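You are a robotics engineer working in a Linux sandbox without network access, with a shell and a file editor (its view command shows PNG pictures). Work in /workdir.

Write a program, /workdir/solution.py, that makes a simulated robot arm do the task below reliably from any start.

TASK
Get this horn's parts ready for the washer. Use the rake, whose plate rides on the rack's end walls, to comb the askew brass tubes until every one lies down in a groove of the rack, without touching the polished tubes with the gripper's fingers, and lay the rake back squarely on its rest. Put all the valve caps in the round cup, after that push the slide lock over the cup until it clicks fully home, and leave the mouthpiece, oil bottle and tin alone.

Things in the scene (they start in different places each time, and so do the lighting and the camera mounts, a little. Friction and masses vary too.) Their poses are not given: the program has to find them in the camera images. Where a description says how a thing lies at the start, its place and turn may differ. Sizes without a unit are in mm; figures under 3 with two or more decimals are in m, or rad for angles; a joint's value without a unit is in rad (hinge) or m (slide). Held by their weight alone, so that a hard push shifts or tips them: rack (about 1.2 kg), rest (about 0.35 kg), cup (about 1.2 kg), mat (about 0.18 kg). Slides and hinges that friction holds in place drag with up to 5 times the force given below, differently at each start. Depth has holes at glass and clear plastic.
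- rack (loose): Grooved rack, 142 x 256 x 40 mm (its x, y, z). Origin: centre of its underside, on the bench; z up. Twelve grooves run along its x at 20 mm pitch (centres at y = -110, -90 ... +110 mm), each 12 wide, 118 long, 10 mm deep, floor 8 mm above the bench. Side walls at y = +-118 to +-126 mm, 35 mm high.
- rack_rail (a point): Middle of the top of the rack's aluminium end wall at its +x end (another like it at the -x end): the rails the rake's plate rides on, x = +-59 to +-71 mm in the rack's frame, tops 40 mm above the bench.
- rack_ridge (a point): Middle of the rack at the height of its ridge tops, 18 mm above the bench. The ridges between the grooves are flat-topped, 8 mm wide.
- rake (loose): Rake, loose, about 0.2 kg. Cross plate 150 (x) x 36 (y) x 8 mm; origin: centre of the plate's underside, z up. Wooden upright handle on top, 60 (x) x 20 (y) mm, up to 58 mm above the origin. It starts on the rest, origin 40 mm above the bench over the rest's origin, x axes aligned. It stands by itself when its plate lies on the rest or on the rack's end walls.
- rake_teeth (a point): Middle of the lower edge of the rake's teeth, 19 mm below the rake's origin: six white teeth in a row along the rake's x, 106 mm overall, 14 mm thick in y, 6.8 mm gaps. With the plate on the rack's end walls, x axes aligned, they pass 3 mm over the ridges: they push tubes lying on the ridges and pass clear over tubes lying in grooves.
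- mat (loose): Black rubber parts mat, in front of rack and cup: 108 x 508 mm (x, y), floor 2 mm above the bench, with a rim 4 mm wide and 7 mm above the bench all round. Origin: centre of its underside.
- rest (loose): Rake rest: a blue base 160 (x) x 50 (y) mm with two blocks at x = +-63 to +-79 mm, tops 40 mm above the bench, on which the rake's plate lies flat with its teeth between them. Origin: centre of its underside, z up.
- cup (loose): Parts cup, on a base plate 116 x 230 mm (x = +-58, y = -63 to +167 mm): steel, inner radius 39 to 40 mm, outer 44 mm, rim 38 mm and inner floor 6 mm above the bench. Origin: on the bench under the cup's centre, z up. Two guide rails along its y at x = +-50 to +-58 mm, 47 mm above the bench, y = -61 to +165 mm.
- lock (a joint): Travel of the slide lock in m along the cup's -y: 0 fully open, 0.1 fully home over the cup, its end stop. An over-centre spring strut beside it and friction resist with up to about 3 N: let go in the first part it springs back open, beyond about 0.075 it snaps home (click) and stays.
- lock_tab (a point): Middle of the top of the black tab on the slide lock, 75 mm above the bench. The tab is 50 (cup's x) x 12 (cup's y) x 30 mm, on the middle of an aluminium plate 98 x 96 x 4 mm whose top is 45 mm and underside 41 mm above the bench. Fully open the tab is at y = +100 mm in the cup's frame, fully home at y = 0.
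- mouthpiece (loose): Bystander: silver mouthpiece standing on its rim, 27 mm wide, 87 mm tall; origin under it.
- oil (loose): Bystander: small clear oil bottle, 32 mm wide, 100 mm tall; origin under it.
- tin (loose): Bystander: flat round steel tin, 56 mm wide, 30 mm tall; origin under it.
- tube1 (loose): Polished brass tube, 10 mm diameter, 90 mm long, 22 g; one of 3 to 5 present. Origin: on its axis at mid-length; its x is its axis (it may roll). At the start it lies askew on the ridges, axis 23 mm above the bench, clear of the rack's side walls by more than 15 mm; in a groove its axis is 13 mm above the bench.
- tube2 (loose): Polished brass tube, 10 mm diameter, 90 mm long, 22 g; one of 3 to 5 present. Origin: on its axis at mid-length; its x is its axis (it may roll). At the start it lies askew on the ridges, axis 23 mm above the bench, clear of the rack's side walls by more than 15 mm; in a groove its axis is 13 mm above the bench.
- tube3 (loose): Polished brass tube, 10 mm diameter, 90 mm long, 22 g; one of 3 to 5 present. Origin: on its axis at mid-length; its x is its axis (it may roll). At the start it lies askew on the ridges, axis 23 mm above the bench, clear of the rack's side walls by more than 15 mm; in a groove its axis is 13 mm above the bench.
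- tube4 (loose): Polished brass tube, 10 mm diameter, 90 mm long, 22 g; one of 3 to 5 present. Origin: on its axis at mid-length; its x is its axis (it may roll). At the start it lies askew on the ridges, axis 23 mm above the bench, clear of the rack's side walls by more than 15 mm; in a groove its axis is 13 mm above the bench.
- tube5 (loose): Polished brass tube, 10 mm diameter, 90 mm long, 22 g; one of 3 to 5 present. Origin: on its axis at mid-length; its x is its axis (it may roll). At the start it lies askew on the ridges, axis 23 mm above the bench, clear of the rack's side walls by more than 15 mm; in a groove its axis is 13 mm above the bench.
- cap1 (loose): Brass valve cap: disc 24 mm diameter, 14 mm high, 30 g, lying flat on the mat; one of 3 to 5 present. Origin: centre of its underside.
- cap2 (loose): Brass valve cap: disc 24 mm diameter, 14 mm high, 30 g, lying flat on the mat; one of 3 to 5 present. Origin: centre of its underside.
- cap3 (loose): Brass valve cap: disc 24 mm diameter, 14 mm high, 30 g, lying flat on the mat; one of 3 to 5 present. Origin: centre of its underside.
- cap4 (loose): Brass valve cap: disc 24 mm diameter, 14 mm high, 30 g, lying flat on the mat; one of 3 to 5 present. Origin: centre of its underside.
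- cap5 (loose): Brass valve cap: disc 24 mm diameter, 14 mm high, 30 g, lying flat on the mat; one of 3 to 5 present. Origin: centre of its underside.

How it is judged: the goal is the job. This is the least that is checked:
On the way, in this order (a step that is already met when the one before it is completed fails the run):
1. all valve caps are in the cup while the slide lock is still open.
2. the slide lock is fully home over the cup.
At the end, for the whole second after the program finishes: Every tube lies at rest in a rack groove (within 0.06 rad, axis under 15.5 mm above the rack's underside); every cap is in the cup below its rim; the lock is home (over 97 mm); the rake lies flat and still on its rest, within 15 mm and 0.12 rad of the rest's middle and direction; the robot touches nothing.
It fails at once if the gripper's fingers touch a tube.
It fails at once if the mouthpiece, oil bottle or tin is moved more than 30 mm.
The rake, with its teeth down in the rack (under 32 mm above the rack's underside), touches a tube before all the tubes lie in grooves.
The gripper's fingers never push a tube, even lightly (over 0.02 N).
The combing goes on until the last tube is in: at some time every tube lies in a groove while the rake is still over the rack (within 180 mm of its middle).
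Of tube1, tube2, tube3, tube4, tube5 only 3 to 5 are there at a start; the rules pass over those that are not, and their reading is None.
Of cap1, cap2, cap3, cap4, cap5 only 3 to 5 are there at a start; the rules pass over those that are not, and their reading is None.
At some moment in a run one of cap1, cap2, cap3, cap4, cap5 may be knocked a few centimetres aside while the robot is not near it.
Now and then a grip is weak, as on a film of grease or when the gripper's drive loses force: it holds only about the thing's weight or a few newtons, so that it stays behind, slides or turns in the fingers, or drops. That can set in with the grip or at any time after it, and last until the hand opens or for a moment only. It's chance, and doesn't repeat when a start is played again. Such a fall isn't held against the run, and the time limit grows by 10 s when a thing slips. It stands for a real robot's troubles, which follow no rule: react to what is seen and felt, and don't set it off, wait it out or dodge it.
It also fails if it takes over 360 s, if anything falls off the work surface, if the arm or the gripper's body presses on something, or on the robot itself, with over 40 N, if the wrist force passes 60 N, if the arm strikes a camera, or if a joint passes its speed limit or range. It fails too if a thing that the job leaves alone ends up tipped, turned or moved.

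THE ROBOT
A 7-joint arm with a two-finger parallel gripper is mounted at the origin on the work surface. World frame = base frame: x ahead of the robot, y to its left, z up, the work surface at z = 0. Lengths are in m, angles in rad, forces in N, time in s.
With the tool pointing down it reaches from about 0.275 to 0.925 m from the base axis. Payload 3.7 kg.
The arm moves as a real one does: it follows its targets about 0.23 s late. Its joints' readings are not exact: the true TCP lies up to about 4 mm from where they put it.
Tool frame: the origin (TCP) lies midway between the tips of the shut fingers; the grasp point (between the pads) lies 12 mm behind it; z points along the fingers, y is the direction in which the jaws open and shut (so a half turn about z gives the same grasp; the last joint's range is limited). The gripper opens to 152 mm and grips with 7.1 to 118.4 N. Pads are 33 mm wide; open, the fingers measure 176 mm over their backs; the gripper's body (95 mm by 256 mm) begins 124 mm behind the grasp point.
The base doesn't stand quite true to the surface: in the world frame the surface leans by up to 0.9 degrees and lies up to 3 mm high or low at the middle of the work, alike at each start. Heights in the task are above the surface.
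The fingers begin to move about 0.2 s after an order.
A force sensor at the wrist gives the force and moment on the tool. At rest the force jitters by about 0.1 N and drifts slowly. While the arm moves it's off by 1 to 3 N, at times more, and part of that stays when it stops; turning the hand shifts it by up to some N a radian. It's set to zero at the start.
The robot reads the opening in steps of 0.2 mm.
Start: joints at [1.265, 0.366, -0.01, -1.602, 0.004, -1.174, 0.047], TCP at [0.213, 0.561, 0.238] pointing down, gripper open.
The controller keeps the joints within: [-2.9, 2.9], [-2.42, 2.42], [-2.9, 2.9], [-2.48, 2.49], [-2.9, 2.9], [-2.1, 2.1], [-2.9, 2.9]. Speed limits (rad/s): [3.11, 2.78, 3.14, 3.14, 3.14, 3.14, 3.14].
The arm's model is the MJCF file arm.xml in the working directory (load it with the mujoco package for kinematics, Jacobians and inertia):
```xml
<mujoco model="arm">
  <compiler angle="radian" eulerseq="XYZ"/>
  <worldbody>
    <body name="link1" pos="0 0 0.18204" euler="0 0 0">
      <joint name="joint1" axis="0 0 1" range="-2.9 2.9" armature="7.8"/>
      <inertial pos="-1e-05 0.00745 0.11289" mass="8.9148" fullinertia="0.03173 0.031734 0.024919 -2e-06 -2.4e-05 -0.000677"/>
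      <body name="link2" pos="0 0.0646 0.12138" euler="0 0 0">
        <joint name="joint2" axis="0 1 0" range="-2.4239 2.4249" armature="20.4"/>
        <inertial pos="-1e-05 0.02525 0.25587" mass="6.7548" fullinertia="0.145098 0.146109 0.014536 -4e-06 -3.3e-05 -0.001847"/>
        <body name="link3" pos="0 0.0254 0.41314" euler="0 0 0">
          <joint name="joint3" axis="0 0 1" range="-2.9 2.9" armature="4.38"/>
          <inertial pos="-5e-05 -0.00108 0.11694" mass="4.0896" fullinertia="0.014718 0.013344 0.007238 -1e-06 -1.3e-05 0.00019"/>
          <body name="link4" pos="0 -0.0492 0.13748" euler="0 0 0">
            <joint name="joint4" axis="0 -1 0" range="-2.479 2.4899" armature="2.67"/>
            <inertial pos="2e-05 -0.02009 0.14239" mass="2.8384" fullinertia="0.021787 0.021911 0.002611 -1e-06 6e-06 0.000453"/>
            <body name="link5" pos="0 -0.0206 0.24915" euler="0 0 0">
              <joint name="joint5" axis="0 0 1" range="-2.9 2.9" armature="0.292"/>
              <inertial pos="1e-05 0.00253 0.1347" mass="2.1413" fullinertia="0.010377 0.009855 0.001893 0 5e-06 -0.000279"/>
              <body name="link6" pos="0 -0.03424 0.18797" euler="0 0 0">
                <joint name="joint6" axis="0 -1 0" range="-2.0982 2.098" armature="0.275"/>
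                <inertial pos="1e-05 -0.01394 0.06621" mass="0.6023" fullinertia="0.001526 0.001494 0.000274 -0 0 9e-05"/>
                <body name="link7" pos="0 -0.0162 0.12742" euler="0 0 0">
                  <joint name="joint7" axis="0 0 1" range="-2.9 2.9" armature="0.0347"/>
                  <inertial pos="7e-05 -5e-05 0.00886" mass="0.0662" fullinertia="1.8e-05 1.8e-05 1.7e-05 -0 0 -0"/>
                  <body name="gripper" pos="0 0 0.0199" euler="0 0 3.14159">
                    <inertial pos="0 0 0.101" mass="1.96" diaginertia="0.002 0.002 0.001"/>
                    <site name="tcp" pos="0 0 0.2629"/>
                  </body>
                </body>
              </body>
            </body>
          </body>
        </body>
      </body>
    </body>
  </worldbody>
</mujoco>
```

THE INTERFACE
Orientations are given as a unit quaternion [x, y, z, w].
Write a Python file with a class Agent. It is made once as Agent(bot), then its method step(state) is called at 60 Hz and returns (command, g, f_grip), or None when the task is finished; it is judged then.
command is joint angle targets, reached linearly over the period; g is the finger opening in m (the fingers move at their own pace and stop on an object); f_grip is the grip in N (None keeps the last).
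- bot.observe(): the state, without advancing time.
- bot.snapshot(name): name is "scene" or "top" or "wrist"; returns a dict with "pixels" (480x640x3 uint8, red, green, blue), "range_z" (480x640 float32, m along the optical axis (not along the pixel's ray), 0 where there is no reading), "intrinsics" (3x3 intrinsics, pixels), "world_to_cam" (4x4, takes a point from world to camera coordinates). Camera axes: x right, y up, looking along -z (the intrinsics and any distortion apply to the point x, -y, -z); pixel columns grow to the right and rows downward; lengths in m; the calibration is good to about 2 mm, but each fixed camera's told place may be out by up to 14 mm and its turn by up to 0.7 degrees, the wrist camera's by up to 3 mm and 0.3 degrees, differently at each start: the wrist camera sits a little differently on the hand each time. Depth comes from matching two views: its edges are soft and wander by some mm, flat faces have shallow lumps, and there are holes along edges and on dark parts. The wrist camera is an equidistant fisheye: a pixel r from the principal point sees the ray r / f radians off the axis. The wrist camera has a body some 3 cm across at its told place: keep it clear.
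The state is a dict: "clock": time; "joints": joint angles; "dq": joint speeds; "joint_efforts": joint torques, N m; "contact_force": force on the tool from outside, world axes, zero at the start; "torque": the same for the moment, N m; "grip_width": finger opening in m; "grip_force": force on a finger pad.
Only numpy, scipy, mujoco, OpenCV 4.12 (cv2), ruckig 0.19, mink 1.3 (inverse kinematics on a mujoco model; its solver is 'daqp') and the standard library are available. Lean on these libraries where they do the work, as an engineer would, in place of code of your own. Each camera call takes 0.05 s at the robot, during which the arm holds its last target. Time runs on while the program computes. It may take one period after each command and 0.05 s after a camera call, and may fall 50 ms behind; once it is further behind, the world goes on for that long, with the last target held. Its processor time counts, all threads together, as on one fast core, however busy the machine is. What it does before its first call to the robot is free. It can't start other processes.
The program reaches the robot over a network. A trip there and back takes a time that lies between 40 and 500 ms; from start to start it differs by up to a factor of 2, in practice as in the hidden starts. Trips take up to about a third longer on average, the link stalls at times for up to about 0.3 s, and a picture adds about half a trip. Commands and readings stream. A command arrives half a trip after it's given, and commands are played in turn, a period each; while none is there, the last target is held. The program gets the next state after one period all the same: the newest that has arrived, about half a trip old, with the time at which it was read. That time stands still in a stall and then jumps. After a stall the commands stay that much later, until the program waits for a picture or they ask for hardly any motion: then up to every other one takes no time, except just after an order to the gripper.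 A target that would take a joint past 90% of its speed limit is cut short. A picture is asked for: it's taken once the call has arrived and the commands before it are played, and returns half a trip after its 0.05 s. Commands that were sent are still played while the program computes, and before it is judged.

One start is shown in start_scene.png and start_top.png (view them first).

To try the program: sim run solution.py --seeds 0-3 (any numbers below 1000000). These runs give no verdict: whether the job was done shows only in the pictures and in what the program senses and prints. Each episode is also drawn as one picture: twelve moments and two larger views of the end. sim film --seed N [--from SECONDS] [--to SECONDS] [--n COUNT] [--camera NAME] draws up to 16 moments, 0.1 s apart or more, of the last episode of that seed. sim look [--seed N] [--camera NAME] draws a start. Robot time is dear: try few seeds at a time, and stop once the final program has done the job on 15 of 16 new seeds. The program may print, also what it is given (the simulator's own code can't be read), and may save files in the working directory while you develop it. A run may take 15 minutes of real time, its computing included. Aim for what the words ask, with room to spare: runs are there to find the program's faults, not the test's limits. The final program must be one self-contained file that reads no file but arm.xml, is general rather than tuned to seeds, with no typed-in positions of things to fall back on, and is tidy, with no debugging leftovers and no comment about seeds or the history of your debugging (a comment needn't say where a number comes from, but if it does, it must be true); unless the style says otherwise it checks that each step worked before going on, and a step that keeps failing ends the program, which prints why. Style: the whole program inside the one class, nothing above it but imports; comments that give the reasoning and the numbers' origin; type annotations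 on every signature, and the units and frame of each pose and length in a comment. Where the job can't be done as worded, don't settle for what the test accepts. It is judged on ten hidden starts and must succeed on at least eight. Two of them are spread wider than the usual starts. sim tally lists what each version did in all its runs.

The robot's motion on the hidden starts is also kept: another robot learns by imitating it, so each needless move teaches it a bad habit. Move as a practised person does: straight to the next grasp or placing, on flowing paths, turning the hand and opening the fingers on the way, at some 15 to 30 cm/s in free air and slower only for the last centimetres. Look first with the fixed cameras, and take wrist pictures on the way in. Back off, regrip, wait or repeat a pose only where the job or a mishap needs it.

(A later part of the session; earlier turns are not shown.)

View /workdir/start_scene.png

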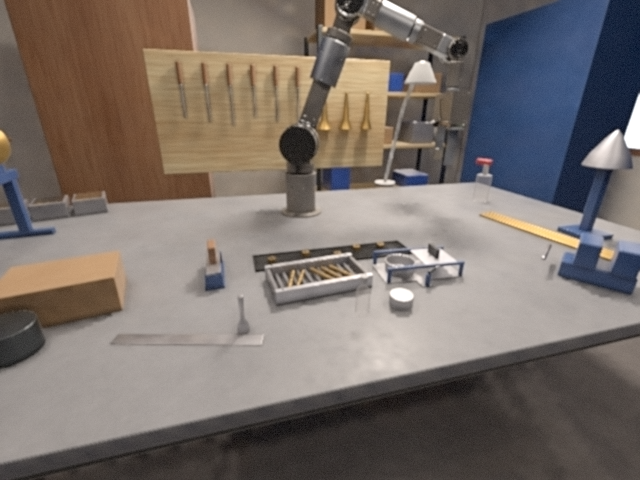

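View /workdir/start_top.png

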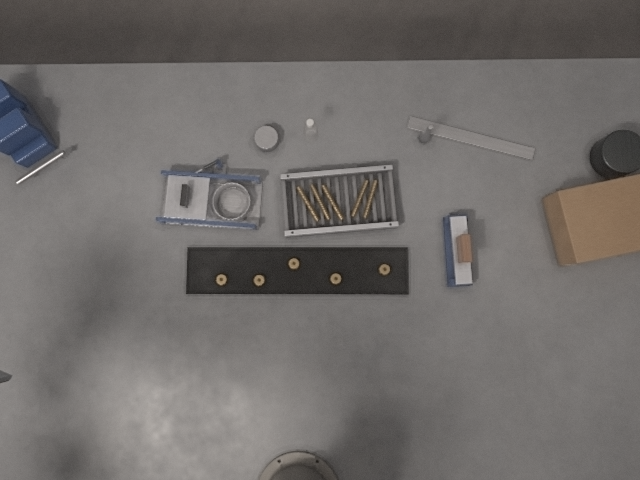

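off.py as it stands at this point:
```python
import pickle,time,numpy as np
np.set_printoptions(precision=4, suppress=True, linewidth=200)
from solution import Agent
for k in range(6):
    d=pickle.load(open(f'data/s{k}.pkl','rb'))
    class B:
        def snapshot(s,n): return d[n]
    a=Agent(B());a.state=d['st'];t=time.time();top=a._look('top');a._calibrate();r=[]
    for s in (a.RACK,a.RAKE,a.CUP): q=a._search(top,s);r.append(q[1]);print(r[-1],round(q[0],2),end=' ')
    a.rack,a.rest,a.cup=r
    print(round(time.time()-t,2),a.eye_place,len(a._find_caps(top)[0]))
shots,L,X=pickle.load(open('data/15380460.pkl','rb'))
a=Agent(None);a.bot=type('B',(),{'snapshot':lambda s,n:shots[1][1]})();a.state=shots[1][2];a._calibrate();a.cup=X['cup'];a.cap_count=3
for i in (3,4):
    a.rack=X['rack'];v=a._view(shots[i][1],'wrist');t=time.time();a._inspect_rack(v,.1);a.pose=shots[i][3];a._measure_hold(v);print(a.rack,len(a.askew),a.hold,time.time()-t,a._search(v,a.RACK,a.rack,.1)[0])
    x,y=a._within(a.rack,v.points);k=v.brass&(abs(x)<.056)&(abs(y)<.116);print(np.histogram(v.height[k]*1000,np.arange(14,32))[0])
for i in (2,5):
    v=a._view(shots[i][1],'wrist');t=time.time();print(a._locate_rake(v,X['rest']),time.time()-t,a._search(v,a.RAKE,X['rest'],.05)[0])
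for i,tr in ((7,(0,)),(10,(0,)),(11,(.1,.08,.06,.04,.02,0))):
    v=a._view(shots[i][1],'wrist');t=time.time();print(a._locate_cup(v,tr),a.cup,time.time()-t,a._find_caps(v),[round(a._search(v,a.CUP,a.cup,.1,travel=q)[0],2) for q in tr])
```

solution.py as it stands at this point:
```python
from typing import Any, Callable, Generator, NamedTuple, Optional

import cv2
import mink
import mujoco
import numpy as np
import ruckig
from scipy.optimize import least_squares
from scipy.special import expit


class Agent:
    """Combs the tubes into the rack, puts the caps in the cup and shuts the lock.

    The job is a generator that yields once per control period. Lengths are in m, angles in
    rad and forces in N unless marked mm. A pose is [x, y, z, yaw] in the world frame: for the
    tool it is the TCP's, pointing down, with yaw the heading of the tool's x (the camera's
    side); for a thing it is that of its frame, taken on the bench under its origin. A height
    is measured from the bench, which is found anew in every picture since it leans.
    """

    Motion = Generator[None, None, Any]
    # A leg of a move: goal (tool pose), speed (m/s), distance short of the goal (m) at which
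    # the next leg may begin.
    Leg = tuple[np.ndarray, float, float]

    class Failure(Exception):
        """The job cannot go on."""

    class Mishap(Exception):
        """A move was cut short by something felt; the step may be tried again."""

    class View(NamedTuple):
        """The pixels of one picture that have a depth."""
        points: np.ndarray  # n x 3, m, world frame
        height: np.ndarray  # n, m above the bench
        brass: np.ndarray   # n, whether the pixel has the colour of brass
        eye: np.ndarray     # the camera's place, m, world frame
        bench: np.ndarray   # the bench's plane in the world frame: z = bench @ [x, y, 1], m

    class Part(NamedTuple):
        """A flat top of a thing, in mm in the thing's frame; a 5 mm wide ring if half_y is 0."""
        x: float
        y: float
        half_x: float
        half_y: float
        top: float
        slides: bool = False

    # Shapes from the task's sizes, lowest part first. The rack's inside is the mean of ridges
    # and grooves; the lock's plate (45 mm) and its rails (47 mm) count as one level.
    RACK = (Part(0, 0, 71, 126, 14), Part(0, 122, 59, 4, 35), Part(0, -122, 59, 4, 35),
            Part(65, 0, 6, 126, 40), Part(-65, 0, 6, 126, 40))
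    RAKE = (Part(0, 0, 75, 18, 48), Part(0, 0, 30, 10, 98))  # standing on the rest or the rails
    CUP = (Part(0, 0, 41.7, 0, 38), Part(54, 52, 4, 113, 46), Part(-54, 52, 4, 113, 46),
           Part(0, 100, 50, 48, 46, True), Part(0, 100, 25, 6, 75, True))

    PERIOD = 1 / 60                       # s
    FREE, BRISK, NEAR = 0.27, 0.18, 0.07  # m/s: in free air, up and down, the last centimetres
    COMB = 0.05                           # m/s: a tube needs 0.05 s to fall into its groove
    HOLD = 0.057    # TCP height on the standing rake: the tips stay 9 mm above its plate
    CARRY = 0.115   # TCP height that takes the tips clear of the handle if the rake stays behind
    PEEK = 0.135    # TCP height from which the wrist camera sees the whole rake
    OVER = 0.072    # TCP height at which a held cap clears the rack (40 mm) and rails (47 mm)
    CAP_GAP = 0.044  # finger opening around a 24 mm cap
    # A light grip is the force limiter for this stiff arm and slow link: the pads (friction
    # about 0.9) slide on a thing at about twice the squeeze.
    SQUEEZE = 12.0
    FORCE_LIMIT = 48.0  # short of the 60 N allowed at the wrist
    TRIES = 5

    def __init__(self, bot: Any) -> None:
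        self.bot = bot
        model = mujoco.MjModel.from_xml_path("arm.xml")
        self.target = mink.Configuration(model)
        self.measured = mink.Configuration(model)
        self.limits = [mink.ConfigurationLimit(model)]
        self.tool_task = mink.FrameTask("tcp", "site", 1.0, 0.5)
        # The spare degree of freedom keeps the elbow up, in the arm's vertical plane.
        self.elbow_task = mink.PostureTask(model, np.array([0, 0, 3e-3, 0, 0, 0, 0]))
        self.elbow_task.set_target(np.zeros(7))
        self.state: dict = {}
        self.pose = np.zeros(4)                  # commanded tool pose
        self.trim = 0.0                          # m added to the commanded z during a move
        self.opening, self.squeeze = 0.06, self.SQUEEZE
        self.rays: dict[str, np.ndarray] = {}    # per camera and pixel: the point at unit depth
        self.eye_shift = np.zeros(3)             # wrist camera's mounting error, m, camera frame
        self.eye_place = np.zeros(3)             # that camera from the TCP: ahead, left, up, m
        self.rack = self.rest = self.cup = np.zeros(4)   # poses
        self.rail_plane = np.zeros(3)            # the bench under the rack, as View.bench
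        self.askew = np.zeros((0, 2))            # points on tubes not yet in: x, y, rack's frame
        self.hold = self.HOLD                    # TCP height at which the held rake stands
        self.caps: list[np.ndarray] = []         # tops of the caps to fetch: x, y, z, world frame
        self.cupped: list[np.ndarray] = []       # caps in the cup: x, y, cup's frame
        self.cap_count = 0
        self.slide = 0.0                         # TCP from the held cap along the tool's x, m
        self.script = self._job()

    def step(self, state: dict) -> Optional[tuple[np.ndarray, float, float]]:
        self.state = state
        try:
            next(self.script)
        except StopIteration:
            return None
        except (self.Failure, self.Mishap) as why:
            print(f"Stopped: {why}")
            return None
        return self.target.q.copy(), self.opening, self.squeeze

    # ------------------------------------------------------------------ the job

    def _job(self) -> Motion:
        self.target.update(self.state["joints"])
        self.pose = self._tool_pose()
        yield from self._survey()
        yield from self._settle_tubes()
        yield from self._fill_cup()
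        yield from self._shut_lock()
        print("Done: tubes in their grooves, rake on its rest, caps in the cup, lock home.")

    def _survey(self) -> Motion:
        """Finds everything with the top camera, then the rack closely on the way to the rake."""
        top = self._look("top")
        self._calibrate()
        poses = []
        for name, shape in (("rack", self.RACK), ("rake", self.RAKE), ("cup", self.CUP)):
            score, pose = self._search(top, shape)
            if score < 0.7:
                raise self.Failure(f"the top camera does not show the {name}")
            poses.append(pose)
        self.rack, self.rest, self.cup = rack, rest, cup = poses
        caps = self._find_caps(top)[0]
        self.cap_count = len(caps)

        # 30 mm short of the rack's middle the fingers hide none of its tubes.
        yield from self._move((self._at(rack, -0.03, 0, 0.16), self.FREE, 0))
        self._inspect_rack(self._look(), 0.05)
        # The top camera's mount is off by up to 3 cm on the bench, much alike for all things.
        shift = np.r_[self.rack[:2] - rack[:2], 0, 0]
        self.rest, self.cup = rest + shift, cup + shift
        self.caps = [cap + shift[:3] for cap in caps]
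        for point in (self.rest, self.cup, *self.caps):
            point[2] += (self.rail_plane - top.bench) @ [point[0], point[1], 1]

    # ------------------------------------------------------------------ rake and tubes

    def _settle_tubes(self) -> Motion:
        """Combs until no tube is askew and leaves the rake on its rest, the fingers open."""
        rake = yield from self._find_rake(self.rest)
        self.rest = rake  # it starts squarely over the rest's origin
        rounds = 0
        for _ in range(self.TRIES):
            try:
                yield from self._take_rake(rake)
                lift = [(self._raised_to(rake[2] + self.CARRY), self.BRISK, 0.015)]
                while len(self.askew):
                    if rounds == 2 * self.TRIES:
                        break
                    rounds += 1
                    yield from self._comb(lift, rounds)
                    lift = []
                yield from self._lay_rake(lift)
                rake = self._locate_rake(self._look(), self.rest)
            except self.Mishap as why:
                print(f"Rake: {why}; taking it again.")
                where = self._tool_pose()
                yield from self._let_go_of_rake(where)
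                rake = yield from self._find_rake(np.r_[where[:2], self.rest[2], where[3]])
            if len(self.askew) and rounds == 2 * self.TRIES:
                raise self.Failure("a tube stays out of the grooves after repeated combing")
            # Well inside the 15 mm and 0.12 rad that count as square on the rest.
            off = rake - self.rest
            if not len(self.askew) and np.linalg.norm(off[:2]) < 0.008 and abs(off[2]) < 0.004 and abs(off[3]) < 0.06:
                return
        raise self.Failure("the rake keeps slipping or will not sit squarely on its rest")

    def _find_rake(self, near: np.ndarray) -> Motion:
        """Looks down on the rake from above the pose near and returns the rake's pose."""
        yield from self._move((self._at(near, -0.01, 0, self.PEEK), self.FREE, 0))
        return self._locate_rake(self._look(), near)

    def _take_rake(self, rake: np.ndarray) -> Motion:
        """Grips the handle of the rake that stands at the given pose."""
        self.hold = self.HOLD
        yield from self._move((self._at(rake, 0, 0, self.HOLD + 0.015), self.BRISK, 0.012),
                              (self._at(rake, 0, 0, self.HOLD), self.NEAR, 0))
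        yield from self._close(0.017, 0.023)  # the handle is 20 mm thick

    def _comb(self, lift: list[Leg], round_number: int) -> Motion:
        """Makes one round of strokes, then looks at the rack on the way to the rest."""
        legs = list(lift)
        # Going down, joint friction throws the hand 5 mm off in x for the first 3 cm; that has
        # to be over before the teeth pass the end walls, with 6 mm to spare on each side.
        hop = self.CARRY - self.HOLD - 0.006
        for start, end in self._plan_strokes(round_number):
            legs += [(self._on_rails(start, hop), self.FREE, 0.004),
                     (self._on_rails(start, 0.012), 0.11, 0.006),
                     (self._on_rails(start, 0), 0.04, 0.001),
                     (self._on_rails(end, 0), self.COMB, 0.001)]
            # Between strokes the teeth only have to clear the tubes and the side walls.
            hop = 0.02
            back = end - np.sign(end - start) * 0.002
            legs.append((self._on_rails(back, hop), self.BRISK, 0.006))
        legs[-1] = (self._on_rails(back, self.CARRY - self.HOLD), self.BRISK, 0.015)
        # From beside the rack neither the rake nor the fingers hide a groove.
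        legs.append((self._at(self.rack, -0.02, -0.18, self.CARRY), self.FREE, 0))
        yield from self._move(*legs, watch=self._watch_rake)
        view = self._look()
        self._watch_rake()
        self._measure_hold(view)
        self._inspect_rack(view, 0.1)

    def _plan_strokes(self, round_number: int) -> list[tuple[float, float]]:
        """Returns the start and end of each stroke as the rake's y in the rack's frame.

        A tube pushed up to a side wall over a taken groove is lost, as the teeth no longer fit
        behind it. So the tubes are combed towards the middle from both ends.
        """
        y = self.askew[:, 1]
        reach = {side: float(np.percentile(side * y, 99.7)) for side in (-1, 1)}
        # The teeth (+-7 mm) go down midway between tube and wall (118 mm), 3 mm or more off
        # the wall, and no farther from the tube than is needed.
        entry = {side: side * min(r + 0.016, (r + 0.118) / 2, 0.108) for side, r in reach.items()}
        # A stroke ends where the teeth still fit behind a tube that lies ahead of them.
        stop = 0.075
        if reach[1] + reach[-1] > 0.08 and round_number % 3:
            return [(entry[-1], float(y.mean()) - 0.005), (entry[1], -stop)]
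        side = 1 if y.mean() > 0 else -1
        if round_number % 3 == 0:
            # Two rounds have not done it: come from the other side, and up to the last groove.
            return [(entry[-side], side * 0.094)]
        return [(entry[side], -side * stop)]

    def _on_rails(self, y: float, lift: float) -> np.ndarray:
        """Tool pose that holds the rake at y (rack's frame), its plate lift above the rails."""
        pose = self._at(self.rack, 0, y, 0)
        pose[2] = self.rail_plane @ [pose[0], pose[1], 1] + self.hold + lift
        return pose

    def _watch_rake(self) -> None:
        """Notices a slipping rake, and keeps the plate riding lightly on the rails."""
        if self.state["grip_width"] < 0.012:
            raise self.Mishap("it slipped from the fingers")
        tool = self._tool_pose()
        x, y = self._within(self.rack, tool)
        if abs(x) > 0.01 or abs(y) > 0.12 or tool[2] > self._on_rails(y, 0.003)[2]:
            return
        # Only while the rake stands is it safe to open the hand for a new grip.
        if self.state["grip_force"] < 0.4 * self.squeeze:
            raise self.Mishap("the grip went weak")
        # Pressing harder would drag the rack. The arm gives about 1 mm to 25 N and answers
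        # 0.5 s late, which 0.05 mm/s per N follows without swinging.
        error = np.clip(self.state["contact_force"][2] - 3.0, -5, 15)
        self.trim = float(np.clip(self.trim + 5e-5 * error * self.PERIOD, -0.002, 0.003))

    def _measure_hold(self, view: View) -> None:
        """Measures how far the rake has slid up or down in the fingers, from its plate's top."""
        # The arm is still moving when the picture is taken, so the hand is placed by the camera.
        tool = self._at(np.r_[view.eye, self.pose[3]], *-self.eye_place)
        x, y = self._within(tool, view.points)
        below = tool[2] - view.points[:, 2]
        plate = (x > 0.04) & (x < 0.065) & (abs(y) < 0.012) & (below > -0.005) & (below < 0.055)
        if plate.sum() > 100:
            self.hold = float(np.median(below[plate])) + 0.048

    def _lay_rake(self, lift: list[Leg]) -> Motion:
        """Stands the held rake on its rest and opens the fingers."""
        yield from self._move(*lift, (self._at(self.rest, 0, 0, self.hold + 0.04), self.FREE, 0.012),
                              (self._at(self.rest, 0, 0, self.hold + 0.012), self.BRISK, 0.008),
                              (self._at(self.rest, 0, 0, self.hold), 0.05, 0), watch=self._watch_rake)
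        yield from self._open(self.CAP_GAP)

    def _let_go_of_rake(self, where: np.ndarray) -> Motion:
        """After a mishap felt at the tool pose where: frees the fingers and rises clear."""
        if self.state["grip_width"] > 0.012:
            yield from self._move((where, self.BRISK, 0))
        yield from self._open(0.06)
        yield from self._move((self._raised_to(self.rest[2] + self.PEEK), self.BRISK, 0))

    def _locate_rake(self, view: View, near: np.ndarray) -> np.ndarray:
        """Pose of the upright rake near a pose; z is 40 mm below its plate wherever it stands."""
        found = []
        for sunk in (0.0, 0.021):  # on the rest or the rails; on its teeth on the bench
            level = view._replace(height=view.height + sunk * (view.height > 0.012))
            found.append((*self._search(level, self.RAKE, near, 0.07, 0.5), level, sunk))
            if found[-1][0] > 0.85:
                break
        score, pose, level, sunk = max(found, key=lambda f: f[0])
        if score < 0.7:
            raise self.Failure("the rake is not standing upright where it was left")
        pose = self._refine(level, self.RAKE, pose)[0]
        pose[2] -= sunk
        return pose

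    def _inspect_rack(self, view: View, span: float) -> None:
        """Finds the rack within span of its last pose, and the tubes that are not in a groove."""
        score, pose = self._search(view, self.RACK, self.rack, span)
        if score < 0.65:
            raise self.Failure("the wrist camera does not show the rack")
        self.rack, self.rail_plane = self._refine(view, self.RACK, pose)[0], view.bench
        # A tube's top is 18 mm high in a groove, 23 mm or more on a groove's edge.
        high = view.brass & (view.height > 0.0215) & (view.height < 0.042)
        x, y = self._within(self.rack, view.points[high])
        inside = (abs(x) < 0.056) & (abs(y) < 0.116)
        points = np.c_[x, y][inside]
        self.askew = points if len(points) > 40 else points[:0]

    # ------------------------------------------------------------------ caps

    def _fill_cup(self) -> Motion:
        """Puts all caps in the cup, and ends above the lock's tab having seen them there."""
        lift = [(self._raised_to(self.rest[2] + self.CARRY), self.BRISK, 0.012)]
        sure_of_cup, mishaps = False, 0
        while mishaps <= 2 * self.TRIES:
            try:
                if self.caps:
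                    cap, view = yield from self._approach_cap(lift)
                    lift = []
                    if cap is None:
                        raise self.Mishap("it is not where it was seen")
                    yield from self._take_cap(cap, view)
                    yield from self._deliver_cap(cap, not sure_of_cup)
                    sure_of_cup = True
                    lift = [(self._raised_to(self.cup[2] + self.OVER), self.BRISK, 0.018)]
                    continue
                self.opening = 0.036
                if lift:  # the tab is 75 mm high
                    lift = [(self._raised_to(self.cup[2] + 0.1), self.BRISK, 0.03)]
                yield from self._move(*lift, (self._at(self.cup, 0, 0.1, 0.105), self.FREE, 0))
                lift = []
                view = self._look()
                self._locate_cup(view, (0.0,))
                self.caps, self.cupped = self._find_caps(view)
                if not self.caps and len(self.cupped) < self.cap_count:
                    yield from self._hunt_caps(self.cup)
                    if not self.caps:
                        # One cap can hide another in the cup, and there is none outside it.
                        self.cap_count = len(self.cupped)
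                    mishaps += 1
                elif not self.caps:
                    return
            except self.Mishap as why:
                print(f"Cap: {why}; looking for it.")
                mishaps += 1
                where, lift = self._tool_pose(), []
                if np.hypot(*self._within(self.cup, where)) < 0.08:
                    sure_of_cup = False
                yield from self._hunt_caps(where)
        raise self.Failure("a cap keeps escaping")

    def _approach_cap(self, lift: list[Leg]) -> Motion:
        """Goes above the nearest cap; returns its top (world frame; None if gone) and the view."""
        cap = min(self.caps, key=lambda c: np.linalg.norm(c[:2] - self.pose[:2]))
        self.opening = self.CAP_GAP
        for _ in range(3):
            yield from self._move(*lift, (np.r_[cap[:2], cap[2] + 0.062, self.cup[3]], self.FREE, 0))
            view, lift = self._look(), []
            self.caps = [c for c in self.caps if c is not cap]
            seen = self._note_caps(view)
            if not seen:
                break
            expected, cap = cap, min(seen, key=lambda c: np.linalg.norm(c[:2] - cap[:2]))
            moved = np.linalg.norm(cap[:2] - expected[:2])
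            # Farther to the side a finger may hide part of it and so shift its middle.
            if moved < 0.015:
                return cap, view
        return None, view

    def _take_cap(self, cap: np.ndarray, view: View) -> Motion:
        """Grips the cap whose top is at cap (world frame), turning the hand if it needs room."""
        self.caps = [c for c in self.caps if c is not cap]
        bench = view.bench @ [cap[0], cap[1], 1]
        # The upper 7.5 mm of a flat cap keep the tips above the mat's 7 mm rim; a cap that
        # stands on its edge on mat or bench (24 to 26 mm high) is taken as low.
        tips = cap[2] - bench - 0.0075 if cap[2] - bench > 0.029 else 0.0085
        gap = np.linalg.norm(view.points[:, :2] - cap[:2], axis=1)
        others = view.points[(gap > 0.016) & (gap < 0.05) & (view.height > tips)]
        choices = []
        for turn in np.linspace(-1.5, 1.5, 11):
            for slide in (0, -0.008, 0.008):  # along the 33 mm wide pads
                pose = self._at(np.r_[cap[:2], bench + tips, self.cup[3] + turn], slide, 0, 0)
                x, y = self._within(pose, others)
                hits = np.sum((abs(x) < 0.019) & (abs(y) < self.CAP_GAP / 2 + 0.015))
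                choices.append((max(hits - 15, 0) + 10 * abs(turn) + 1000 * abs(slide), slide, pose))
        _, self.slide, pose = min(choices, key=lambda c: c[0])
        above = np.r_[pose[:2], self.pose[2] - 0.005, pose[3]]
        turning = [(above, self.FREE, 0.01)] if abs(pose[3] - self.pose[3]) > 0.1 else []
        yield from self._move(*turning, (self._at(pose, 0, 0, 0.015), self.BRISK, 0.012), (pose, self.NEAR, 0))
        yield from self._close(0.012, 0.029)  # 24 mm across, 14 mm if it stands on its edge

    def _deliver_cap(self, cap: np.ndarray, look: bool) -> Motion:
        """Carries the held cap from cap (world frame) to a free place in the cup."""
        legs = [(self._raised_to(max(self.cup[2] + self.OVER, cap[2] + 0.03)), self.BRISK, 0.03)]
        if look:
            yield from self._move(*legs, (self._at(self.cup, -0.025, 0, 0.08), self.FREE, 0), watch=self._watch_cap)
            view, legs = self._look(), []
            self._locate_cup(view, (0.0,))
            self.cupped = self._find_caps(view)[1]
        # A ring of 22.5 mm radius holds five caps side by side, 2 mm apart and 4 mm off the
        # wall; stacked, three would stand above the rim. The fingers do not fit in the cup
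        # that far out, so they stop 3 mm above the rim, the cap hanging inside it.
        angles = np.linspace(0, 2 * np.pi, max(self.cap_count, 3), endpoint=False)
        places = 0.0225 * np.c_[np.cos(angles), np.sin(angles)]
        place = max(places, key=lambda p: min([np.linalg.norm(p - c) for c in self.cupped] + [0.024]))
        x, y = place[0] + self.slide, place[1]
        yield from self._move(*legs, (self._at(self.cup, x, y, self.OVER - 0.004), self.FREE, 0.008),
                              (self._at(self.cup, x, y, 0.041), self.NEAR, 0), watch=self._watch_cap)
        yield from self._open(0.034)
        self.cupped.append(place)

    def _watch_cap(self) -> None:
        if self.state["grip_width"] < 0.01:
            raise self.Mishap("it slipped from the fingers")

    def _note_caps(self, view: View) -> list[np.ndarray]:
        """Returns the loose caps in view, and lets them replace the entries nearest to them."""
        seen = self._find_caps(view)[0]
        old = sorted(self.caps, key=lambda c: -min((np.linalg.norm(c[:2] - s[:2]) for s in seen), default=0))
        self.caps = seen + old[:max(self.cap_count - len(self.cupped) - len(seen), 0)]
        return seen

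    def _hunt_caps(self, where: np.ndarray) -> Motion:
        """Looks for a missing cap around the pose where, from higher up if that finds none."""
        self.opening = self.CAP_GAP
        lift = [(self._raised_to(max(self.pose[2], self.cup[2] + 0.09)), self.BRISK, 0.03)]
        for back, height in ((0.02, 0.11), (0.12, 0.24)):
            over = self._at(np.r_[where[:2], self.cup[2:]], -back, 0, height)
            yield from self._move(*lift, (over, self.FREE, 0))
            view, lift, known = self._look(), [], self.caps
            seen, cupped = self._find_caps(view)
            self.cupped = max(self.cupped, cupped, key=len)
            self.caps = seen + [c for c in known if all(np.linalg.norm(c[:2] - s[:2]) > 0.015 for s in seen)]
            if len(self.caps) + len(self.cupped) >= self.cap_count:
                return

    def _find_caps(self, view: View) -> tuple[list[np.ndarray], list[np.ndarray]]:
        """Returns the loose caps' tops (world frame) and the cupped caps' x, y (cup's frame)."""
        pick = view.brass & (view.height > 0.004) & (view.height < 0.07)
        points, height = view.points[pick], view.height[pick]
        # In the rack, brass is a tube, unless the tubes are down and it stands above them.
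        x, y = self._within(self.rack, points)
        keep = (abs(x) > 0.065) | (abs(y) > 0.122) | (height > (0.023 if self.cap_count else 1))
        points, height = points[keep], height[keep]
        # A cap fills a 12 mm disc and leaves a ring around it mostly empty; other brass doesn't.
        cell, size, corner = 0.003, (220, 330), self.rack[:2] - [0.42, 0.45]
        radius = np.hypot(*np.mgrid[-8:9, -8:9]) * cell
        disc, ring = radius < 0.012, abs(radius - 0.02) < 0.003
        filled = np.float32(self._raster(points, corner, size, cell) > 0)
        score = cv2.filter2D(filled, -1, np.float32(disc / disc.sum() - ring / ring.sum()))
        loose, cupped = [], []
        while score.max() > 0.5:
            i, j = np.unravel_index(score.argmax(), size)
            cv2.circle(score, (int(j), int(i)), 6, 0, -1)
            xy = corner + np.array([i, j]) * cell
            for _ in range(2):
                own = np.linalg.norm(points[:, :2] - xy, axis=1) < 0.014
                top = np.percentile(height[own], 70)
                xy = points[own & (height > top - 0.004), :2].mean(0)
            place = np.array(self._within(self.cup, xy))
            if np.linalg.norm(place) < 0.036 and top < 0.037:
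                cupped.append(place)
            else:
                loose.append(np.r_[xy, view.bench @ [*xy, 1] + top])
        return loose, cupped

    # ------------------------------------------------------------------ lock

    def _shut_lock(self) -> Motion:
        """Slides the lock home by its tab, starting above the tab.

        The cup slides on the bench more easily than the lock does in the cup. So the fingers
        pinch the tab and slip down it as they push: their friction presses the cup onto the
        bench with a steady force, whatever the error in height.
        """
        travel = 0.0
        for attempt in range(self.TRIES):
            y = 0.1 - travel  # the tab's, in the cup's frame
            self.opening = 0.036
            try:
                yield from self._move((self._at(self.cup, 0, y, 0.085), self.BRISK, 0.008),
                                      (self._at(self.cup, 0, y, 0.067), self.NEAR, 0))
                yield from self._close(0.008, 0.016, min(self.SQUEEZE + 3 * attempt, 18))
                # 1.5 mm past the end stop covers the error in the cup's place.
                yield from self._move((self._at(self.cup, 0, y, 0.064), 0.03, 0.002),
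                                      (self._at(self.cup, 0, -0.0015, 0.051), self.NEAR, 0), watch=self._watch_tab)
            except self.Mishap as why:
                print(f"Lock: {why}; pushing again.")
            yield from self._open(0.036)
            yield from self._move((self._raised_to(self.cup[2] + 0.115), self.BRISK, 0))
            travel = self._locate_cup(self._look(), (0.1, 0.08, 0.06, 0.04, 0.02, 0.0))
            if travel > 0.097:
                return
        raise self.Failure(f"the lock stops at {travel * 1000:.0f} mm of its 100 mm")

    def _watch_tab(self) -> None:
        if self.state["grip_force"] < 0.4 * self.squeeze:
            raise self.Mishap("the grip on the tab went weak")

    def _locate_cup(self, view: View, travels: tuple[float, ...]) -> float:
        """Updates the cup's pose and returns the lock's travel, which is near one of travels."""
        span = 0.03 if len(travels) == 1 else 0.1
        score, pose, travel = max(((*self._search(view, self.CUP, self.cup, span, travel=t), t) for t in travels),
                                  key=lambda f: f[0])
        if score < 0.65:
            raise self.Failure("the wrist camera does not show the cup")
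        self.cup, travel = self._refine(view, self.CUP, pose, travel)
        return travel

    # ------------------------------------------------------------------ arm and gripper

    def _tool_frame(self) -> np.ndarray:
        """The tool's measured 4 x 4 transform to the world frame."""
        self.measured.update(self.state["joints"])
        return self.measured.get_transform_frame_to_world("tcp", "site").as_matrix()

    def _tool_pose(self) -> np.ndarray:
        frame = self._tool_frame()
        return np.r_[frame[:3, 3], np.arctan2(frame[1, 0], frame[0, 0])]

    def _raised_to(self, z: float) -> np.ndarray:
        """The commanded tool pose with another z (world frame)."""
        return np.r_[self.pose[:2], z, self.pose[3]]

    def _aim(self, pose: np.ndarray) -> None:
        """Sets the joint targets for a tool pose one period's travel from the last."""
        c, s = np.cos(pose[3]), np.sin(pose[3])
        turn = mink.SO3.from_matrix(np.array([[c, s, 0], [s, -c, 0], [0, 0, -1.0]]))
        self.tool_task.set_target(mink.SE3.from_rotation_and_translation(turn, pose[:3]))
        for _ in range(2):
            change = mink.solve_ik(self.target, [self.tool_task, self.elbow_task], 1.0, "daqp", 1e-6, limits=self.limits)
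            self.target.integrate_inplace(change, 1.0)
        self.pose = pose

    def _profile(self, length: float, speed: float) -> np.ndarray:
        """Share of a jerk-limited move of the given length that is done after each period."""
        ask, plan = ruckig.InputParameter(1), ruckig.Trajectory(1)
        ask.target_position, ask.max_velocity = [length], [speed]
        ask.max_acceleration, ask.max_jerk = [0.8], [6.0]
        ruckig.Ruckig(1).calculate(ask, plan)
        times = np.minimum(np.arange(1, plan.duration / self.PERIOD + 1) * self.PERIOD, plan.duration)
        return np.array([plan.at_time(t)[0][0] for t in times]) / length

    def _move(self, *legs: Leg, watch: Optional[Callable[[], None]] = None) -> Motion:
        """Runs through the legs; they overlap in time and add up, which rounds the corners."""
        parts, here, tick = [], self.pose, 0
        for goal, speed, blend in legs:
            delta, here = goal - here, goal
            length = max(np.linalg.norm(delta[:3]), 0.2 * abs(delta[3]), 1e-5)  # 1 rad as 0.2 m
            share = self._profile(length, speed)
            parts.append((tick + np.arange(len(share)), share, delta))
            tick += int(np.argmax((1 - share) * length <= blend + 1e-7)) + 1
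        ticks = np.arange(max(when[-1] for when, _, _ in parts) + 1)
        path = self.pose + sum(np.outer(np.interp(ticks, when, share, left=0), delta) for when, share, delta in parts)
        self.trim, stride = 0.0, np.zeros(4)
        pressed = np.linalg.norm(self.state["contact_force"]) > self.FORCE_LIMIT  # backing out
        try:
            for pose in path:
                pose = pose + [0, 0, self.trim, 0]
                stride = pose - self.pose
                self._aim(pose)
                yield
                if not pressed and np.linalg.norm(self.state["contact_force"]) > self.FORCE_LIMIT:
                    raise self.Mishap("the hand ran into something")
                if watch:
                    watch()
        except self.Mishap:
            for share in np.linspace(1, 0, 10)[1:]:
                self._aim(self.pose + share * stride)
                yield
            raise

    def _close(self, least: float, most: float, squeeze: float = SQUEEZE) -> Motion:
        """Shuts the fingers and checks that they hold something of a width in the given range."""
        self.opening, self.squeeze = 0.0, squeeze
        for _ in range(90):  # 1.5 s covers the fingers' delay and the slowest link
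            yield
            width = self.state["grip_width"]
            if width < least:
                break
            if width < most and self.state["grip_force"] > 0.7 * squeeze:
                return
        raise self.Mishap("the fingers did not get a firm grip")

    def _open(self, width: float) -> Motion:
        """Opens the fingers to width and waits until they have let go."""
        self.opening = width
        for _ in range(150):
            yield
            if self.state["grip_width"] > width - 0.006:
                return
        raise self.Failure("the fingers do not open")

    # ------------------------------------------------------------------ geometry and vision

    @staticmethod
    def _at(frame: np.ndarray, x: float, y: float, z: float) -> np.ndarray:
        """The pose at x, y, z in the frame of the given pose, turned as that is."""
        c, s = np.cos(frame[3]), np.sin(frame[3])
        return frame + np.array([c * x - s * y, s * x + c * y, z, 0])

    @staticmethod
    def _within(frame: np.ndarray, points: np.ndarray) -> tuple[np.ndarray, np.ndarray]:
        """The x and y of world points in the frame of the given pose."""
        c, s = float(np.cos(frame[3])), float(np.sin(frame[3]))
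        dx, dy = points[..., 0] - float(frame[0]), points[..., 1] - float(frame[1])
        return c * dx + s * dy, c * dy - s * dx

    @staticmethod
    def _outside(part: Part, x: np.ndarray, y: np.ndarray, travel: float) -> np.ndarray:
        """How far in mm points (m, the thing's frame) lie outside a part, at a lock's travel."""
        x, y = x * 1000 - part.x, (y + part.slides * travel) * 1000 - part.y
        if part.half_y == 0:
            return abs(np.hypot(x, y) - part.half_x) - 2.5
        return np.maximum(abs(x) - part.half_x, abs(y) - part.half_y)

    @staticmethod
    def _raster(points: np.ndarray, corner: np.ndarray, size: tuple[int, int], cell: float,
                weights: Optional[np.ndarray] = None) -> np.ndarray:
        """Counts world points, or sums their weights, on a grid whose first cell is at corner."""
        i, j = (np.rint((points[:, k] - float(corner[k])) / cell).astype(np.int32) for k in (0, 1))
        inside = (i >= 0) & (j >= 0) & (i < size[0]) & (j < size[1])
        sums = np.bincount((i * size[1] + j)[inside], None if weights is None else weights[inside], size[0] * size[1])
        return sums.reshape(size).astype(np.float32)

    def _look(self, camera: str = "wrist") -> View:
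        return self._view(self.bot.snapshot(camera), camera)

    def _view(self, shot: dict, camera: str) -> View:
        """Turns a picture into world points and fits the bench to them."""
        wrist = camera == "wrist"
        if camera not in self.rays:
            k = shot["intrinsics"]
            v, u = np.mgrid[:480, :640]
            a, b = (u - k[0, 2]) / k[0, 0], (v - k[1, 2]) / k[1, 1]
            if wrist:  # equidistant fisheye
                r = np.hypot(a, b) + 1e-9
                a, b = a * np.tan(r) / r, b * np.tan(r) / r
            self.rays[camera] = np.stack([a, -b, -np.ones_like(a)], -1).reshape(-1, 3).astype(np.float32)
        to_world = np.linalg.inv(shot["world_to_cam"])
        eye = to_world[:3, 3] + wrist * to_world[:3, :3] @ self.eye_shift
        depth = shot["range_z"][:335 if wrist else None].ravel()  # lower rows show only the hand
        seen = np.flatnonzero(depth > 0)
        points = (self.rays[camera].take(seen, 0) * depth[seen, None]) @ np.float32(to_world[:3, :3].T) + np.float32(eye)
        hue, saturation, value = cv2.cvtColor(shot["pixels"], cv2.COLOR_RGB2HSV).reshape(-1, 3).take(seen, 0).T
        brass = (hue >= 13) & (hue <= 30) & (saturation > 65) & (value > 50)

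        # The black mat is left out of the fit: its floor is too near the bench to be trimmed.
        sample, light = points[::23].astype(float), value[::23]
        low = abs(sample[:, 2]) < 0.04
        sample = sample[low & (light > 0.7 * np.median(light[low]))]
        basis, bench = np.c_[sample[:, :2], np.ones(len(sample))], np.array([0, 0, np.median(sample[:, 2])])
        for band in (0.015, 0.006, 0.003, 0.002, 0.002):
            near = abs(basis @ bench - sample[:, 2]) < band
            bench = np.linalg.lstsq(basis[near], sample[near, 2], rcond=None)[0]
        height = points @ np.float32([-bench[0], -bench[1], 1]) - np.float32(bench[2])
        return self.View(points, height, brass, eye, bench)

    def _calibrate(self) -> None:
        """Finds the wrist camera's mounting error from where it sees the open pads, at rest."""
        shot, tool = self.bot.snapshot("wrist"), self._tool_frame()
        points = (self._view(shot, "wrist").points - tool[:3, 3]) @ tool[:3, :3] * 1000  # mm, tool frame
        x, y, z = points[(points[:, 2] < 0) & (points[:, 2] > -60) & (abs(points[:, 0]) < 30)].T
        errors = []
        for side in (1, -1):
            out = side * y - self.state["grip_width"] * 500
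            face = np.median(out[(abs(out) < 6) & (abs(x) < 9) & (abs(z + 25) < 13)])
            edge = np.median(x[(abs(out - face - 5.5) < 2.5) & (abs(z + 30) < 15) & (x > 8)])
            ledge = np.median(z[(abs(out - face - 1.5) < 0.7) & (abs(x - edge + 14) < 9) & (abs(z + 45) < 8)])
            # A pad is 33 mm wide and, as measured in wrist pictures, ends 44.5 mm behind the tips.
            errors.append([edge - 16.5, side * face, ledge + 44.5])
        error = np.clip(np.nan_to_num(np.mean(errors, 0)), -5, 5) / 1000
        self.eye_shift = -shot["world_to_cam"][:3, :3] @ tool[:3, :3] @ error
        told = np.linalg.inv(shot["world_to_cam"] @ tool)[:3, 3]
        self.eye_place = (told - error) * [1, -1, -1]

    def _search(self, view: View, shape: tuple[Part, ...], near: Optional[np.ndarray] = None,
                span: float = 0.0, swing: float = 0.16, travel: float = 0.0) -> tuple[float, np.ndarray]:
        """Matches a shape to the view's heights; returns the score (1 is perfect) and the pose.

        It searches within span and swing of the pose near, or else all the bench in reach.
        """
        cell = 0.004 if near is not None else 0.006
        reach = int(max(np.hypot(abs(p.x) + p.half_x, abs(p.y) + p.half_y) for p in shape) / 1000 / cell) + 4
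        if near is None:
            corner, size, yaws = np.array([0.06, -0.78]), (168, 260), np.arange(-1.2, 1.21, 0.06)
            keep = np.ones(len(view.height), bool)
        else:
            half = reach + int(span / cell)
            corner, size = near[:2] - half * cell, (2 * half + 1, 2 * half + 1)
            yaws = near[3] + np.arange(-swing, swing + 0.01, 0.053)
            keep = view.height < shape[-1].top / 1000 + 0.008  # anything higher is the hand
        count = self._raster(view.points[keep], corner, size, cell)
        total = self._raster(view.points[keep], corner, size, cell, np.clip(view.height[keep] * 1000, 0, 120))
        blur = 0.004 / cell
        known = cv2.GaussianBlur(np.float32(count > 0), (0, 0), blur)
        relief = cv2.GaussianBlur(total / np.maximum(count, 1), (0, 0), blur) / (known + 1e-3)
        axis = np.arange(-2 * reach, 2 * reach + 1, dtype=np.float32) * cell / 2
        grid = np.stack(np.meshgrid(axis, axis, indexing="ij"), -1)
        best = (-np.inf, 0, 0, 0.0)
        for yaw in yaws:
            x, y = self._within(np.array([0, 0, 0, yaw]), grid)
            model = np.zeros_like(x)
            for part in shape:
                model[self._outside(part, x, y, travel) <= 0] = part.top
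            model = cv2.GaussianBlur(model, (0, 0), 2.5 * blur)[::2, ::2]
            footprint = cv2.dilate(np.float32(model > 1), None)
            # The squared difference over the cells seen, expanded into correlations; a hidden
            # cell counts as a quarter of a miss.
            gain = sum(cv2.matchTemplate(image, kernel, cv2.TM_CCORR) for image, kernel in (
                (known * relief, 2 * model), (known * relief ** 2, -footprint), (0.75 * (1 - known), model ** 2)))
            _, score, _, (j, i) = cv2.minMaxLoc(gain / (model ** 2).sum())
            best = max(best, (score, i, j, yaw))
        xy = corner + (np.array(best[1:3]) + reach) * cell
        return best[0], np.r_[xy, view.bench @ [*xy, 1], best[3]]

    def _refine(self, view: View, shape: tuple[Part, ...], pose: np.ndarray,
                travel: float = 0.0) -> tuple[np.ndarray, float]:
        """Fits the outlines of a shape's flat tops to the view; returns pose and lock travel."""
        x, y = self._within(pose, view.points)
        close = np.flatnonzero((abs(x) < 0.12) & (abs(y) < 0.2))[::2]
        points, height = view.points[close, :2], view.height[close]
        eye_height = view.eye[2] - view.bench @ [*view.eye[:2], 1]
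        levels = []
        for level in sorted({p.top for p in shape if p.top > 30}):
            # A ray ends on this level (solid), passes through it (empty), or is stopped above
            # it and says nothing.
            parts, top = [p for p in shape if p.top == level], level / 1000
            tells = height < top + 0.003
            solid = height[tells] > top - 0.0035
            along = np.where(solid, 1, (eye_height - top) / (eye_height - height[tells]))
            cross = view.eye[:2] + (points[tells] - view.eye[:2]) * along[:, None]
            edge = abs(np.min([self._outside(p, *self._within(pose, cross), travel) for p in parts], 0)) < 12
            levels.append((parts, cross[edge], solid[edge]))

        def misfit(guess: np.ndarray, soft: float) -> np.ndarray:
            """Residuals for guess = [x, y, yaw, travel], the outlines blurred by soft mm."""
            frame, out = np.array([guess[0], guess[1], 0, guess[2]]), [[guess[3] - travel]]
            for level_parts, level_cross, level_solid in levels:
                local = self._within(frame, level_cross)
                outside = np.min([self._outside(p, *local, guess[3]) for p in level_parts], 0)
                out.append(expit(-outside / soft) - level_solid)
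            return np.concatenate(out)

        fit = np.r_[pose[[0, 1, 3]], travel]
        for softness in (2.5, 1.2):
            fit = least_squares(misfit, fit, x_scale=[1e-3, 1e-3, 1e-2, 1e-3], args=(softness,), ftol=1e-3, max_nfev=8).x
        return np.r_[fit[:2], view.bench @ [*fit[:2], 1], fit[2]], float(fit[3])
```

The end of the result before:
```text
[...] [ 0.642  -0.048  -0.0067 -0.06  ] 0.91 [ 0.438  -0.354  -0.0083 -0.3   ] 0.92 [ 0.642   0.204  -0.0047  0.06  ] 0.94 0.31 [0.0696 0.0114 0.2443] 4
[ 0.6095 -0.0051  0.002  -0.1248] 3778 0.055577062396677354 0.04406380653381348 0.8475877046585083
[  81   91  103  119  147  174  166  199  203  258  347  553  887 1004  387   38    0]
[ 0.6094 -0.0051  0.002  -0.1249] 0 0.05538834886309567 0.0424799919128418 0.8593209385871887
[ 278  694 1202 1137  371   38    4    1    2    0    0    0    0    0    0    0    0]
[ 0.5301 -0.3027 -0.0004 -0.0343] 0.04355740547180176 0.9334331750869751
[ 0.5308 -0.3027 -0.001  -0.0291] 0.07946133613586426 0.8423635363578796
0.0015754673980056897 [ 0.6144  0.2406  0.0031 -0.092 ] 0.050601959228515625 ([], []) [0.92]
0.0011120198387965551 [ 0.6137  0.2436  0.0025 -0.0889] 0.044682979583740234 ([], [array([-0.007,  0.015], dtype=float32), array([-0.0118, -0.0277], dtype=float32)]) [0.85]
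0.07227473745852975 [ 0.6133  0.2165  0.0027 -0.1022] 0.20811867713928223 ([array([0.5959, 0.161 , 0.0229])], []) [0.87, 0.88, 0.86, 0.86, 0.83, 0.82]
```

```bash
cd /workdir; python - <<'E'
s=open('solution.py').read()
s=s.replace("""    CUP = (Part(0, 0, 41.7, 0, 38), Part(54, 52, 4, 113, 46), Part(-54, 52, 4, 113, 46),
           Part(0, 100, 50, 48, 46, True), Part(0, 100, 25, 6, 75, True))""","""    CUP = (Part(0, 52, 58, 115, 5), Part(0, 0, 41.7, 0, 38), Part(54, 52, 4, 113, 46), Part(-54, 52, 4, 113, 46),
           Part(0, 100, 50, 48, 46, True), Part(0, 100, 25, 6, 75, True))""")
open('solution.py','w').write(s)
E
OMP_NUM_THREADS=1 python off.py | tail -3;  cat solution.py devtail.py > dev.py; sim run dev.py --seeds 0-2
```

```text
0.0015754673980056897 [ 0.6144  0.2406  0.0031 -0.092 ] 0.052547454833984375 ([], []) [0.94]
0.0011120198387965551 [ 0.6137  0.2436  0.0025 -0.0889] 0.04672574996948242 ([], [array([-0.007,  0.015], dtype=float32), array([-0.0118, -0.0277], dtype=float32)]) [0.88]
0.04438444636108377 [ 0.6108  0.1887  0.0024 -0.0994] 0.20677852630615234 ([], [array([-0.012 , -0.0291], dtype=float32)]) [0.87, 0.87, 0.88, 0.85, 0.83, 0.82]
seed 0: ran (68.28 s, 1.18 s of it while the program computed)
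  peaks (forces smoothed over 0.04 s; joint_speed as a share of its limit): {'wrist_N': 38.31, 'joint_speed': 0.53}
  printed:
    [3.8] rack [ 0.6084 -0.002   0.0019 -0.1252] askew 3369 (np.float32(-0.094), np.float32(0.089)) hold 0.057 trim 0.0 sc 0.86
    [5.8] rake [ 0.5299 -0.3029 -0.0004 -0.033 ] 0.93
    [18.6] rack [ 0.6091 -0.0052  0.002  -0.13  ] askew 0  hold 0.0566 trim 0.003 sc 0.87
    [21.0] rake [ 0.5296 -0.3032 -0.001  -0.0267] 0.69
    [28.4] cup [ 0.6143  0.2406  0.0032 -0.093 ] 0.0015 0.91 cupped 0 / 3
    [46.9] cup [ 0.614   0.2435  0.0027 -0.0918] 0.0022 0.89 cupped 3 / 3
    [51.6] cup [ 0.6152  0.2441  0.0032 -0.092 ] 0.0928 0.84 cupped 0 / 3
    [55.3] cup [ 0.6153  0.2444  0.0032 -0.0909] 0.093 0.84 cupped 0 / 3
    [59.0] cup [ 0.6148  0.2442  0.0032 -0.0963] 0.0936 0.84 cupped 0 / 3
    [62.6] cup [ 0.6152  0.2443  0.0032 -0.0912] 0.0929 0.84 cupped 0 / 3
    [66.2] cup [ 0.6151  0.2446  0.0031 -0.0934] 0.0937 0.84 cupped 0 / 3
    Stopped: the lock stops at 94 mm of its 100 mm
    saved 16070114
seed 1: ran (73.69 s, 1.17 s of it while the program computed)
  peaks (forces smoothed over 0.04 s; joint_speed as a share of its limit): {'wrist_N': 37.27, 'joint_speed': 0.55}
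  printed:
    [3.8] rack [0.5676 0.0249 0.001  0.1001] askew 3335 (np.float32(-0.095), np.float32(0.091)) hold 0.057 trim 0.0 sc 0.84
    [5.9] rake [ 0.3959 -0.2546 -0.0005 -0.1487] 0.94
    [19.2] rack [0.5688 0.0232 0.0008 0.0998] askew 0  hold 0.0535 trim 0.0003 sc 0.86
    [22.0] rake [ 0.3954 -0.255  -0.0008 -0.1456] 0.7
    [29.7] cup [ 0.5636  0.2667  0.0026 -0.0357] 0.001 0.89 cupped 0 / 3
    Cap: it is not where it was seen; looking for it.
    [50.8] cup [ 0.5629  0.269   0.0023 -0.0357] 0.0013 0.89 cupped 3 / 3
    [55.7] cup [ 0.5638  0.2716  0.0026 -0.0339] 0.0919 0.84 cupped 0 / 3
    [59.7] cup [ 0.5637  0.2716  0.0026 -0.0345] 0.0927 0.84 cupped 0 / 3
    [63.7] cup [ 0.5639  0.2709  0.0026 -0.0323] 0.0935 0.84 cupped 0 / 3
    [67.7] cup [ 0.5636  0.2712  0.0026 -0.034 ] 0.093 0.85 cupped 0 / 3
    [71.6] cup [ 0.5636  0.2716  0.0026 -0.0348] 0.0944 0.84 cupped 0 / 3
    Stopped: the lock stops at 94 mm of its 100 mm
    saved 16072484
seed 2: ran (74.3 s, 1.18 s of it while the program computed)
  peaks (forces smoothed over 0.04 s; joint_speed as a share of its limit): {'wrist_N': 37.49, 'joint_speed': 0.43}
  printed:
    [4.3] rack [ 0.6059 -0.1025 -0.0005 -0.1099] askew 2600 (np.float32(-0.096), np.float32(0.091)) hold 0.057 trim 0.0 sc 0.85
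    [6.2] rake [ 0.4902 -0.3508 -0.002  -0.3065] 0.93
    Rake: it slipped from the fingers; taking it again.
    [11.4] rake [ 0.485  -0.3483 -0.002  -0.301 ] 0.91
    [24.3] rack [ 0.6073 -0.1045 -0.0012 -0.1081] askew 0  hold 0.0531 trim 0.0005 sc 0.86
    [26.9] rake [ 0.4891 -0.351  -0.0021 -0.3075] 0.71
    [33.0] cup [ 0.6111  0.1561  0.0014 -0.0054] 0.0007 0.88 cupped 0 / 3
    [51.8] cup [ 0.6103  0.1576  0.0014 -0.0035] 0.0009 0.89 cupped 3 / 3
    [56.6] cup [ 0.6105  0.1587  0.0013 -0.006 ] 0.0896 0.82 cupped 0 / 3
    [60.6] cup [ 0.6107  0.1581  0.0013 -0.006 ] 0.0926 0.83 cupped 0 / 3
    [64.5] cup [ 0.6104  0.158   0.0013 -0.0059] 0.0944 0.83 cupped 0 / 3
    [68.4] cup [ 0.6106  0.158   0.0013 -0.007 ] 0.094 0.83 cupped 0 / 3
    [72.2] cup [ 0.6105  0.1584  0.0013 -0.006 ] 0.0941 0.83 cupped 0 / 3
    Stopped: the lock stops at 94 mm of its 100 mm
    saved 16091975
seed 0 drawn, picture: /workdir/pics/film_13_0.png
seed 1 drawn, picture: /workdir/pics/film_13_1.png
seed 2 drawn, picture: /workdir/pics/film_13_2.png
3 run
```

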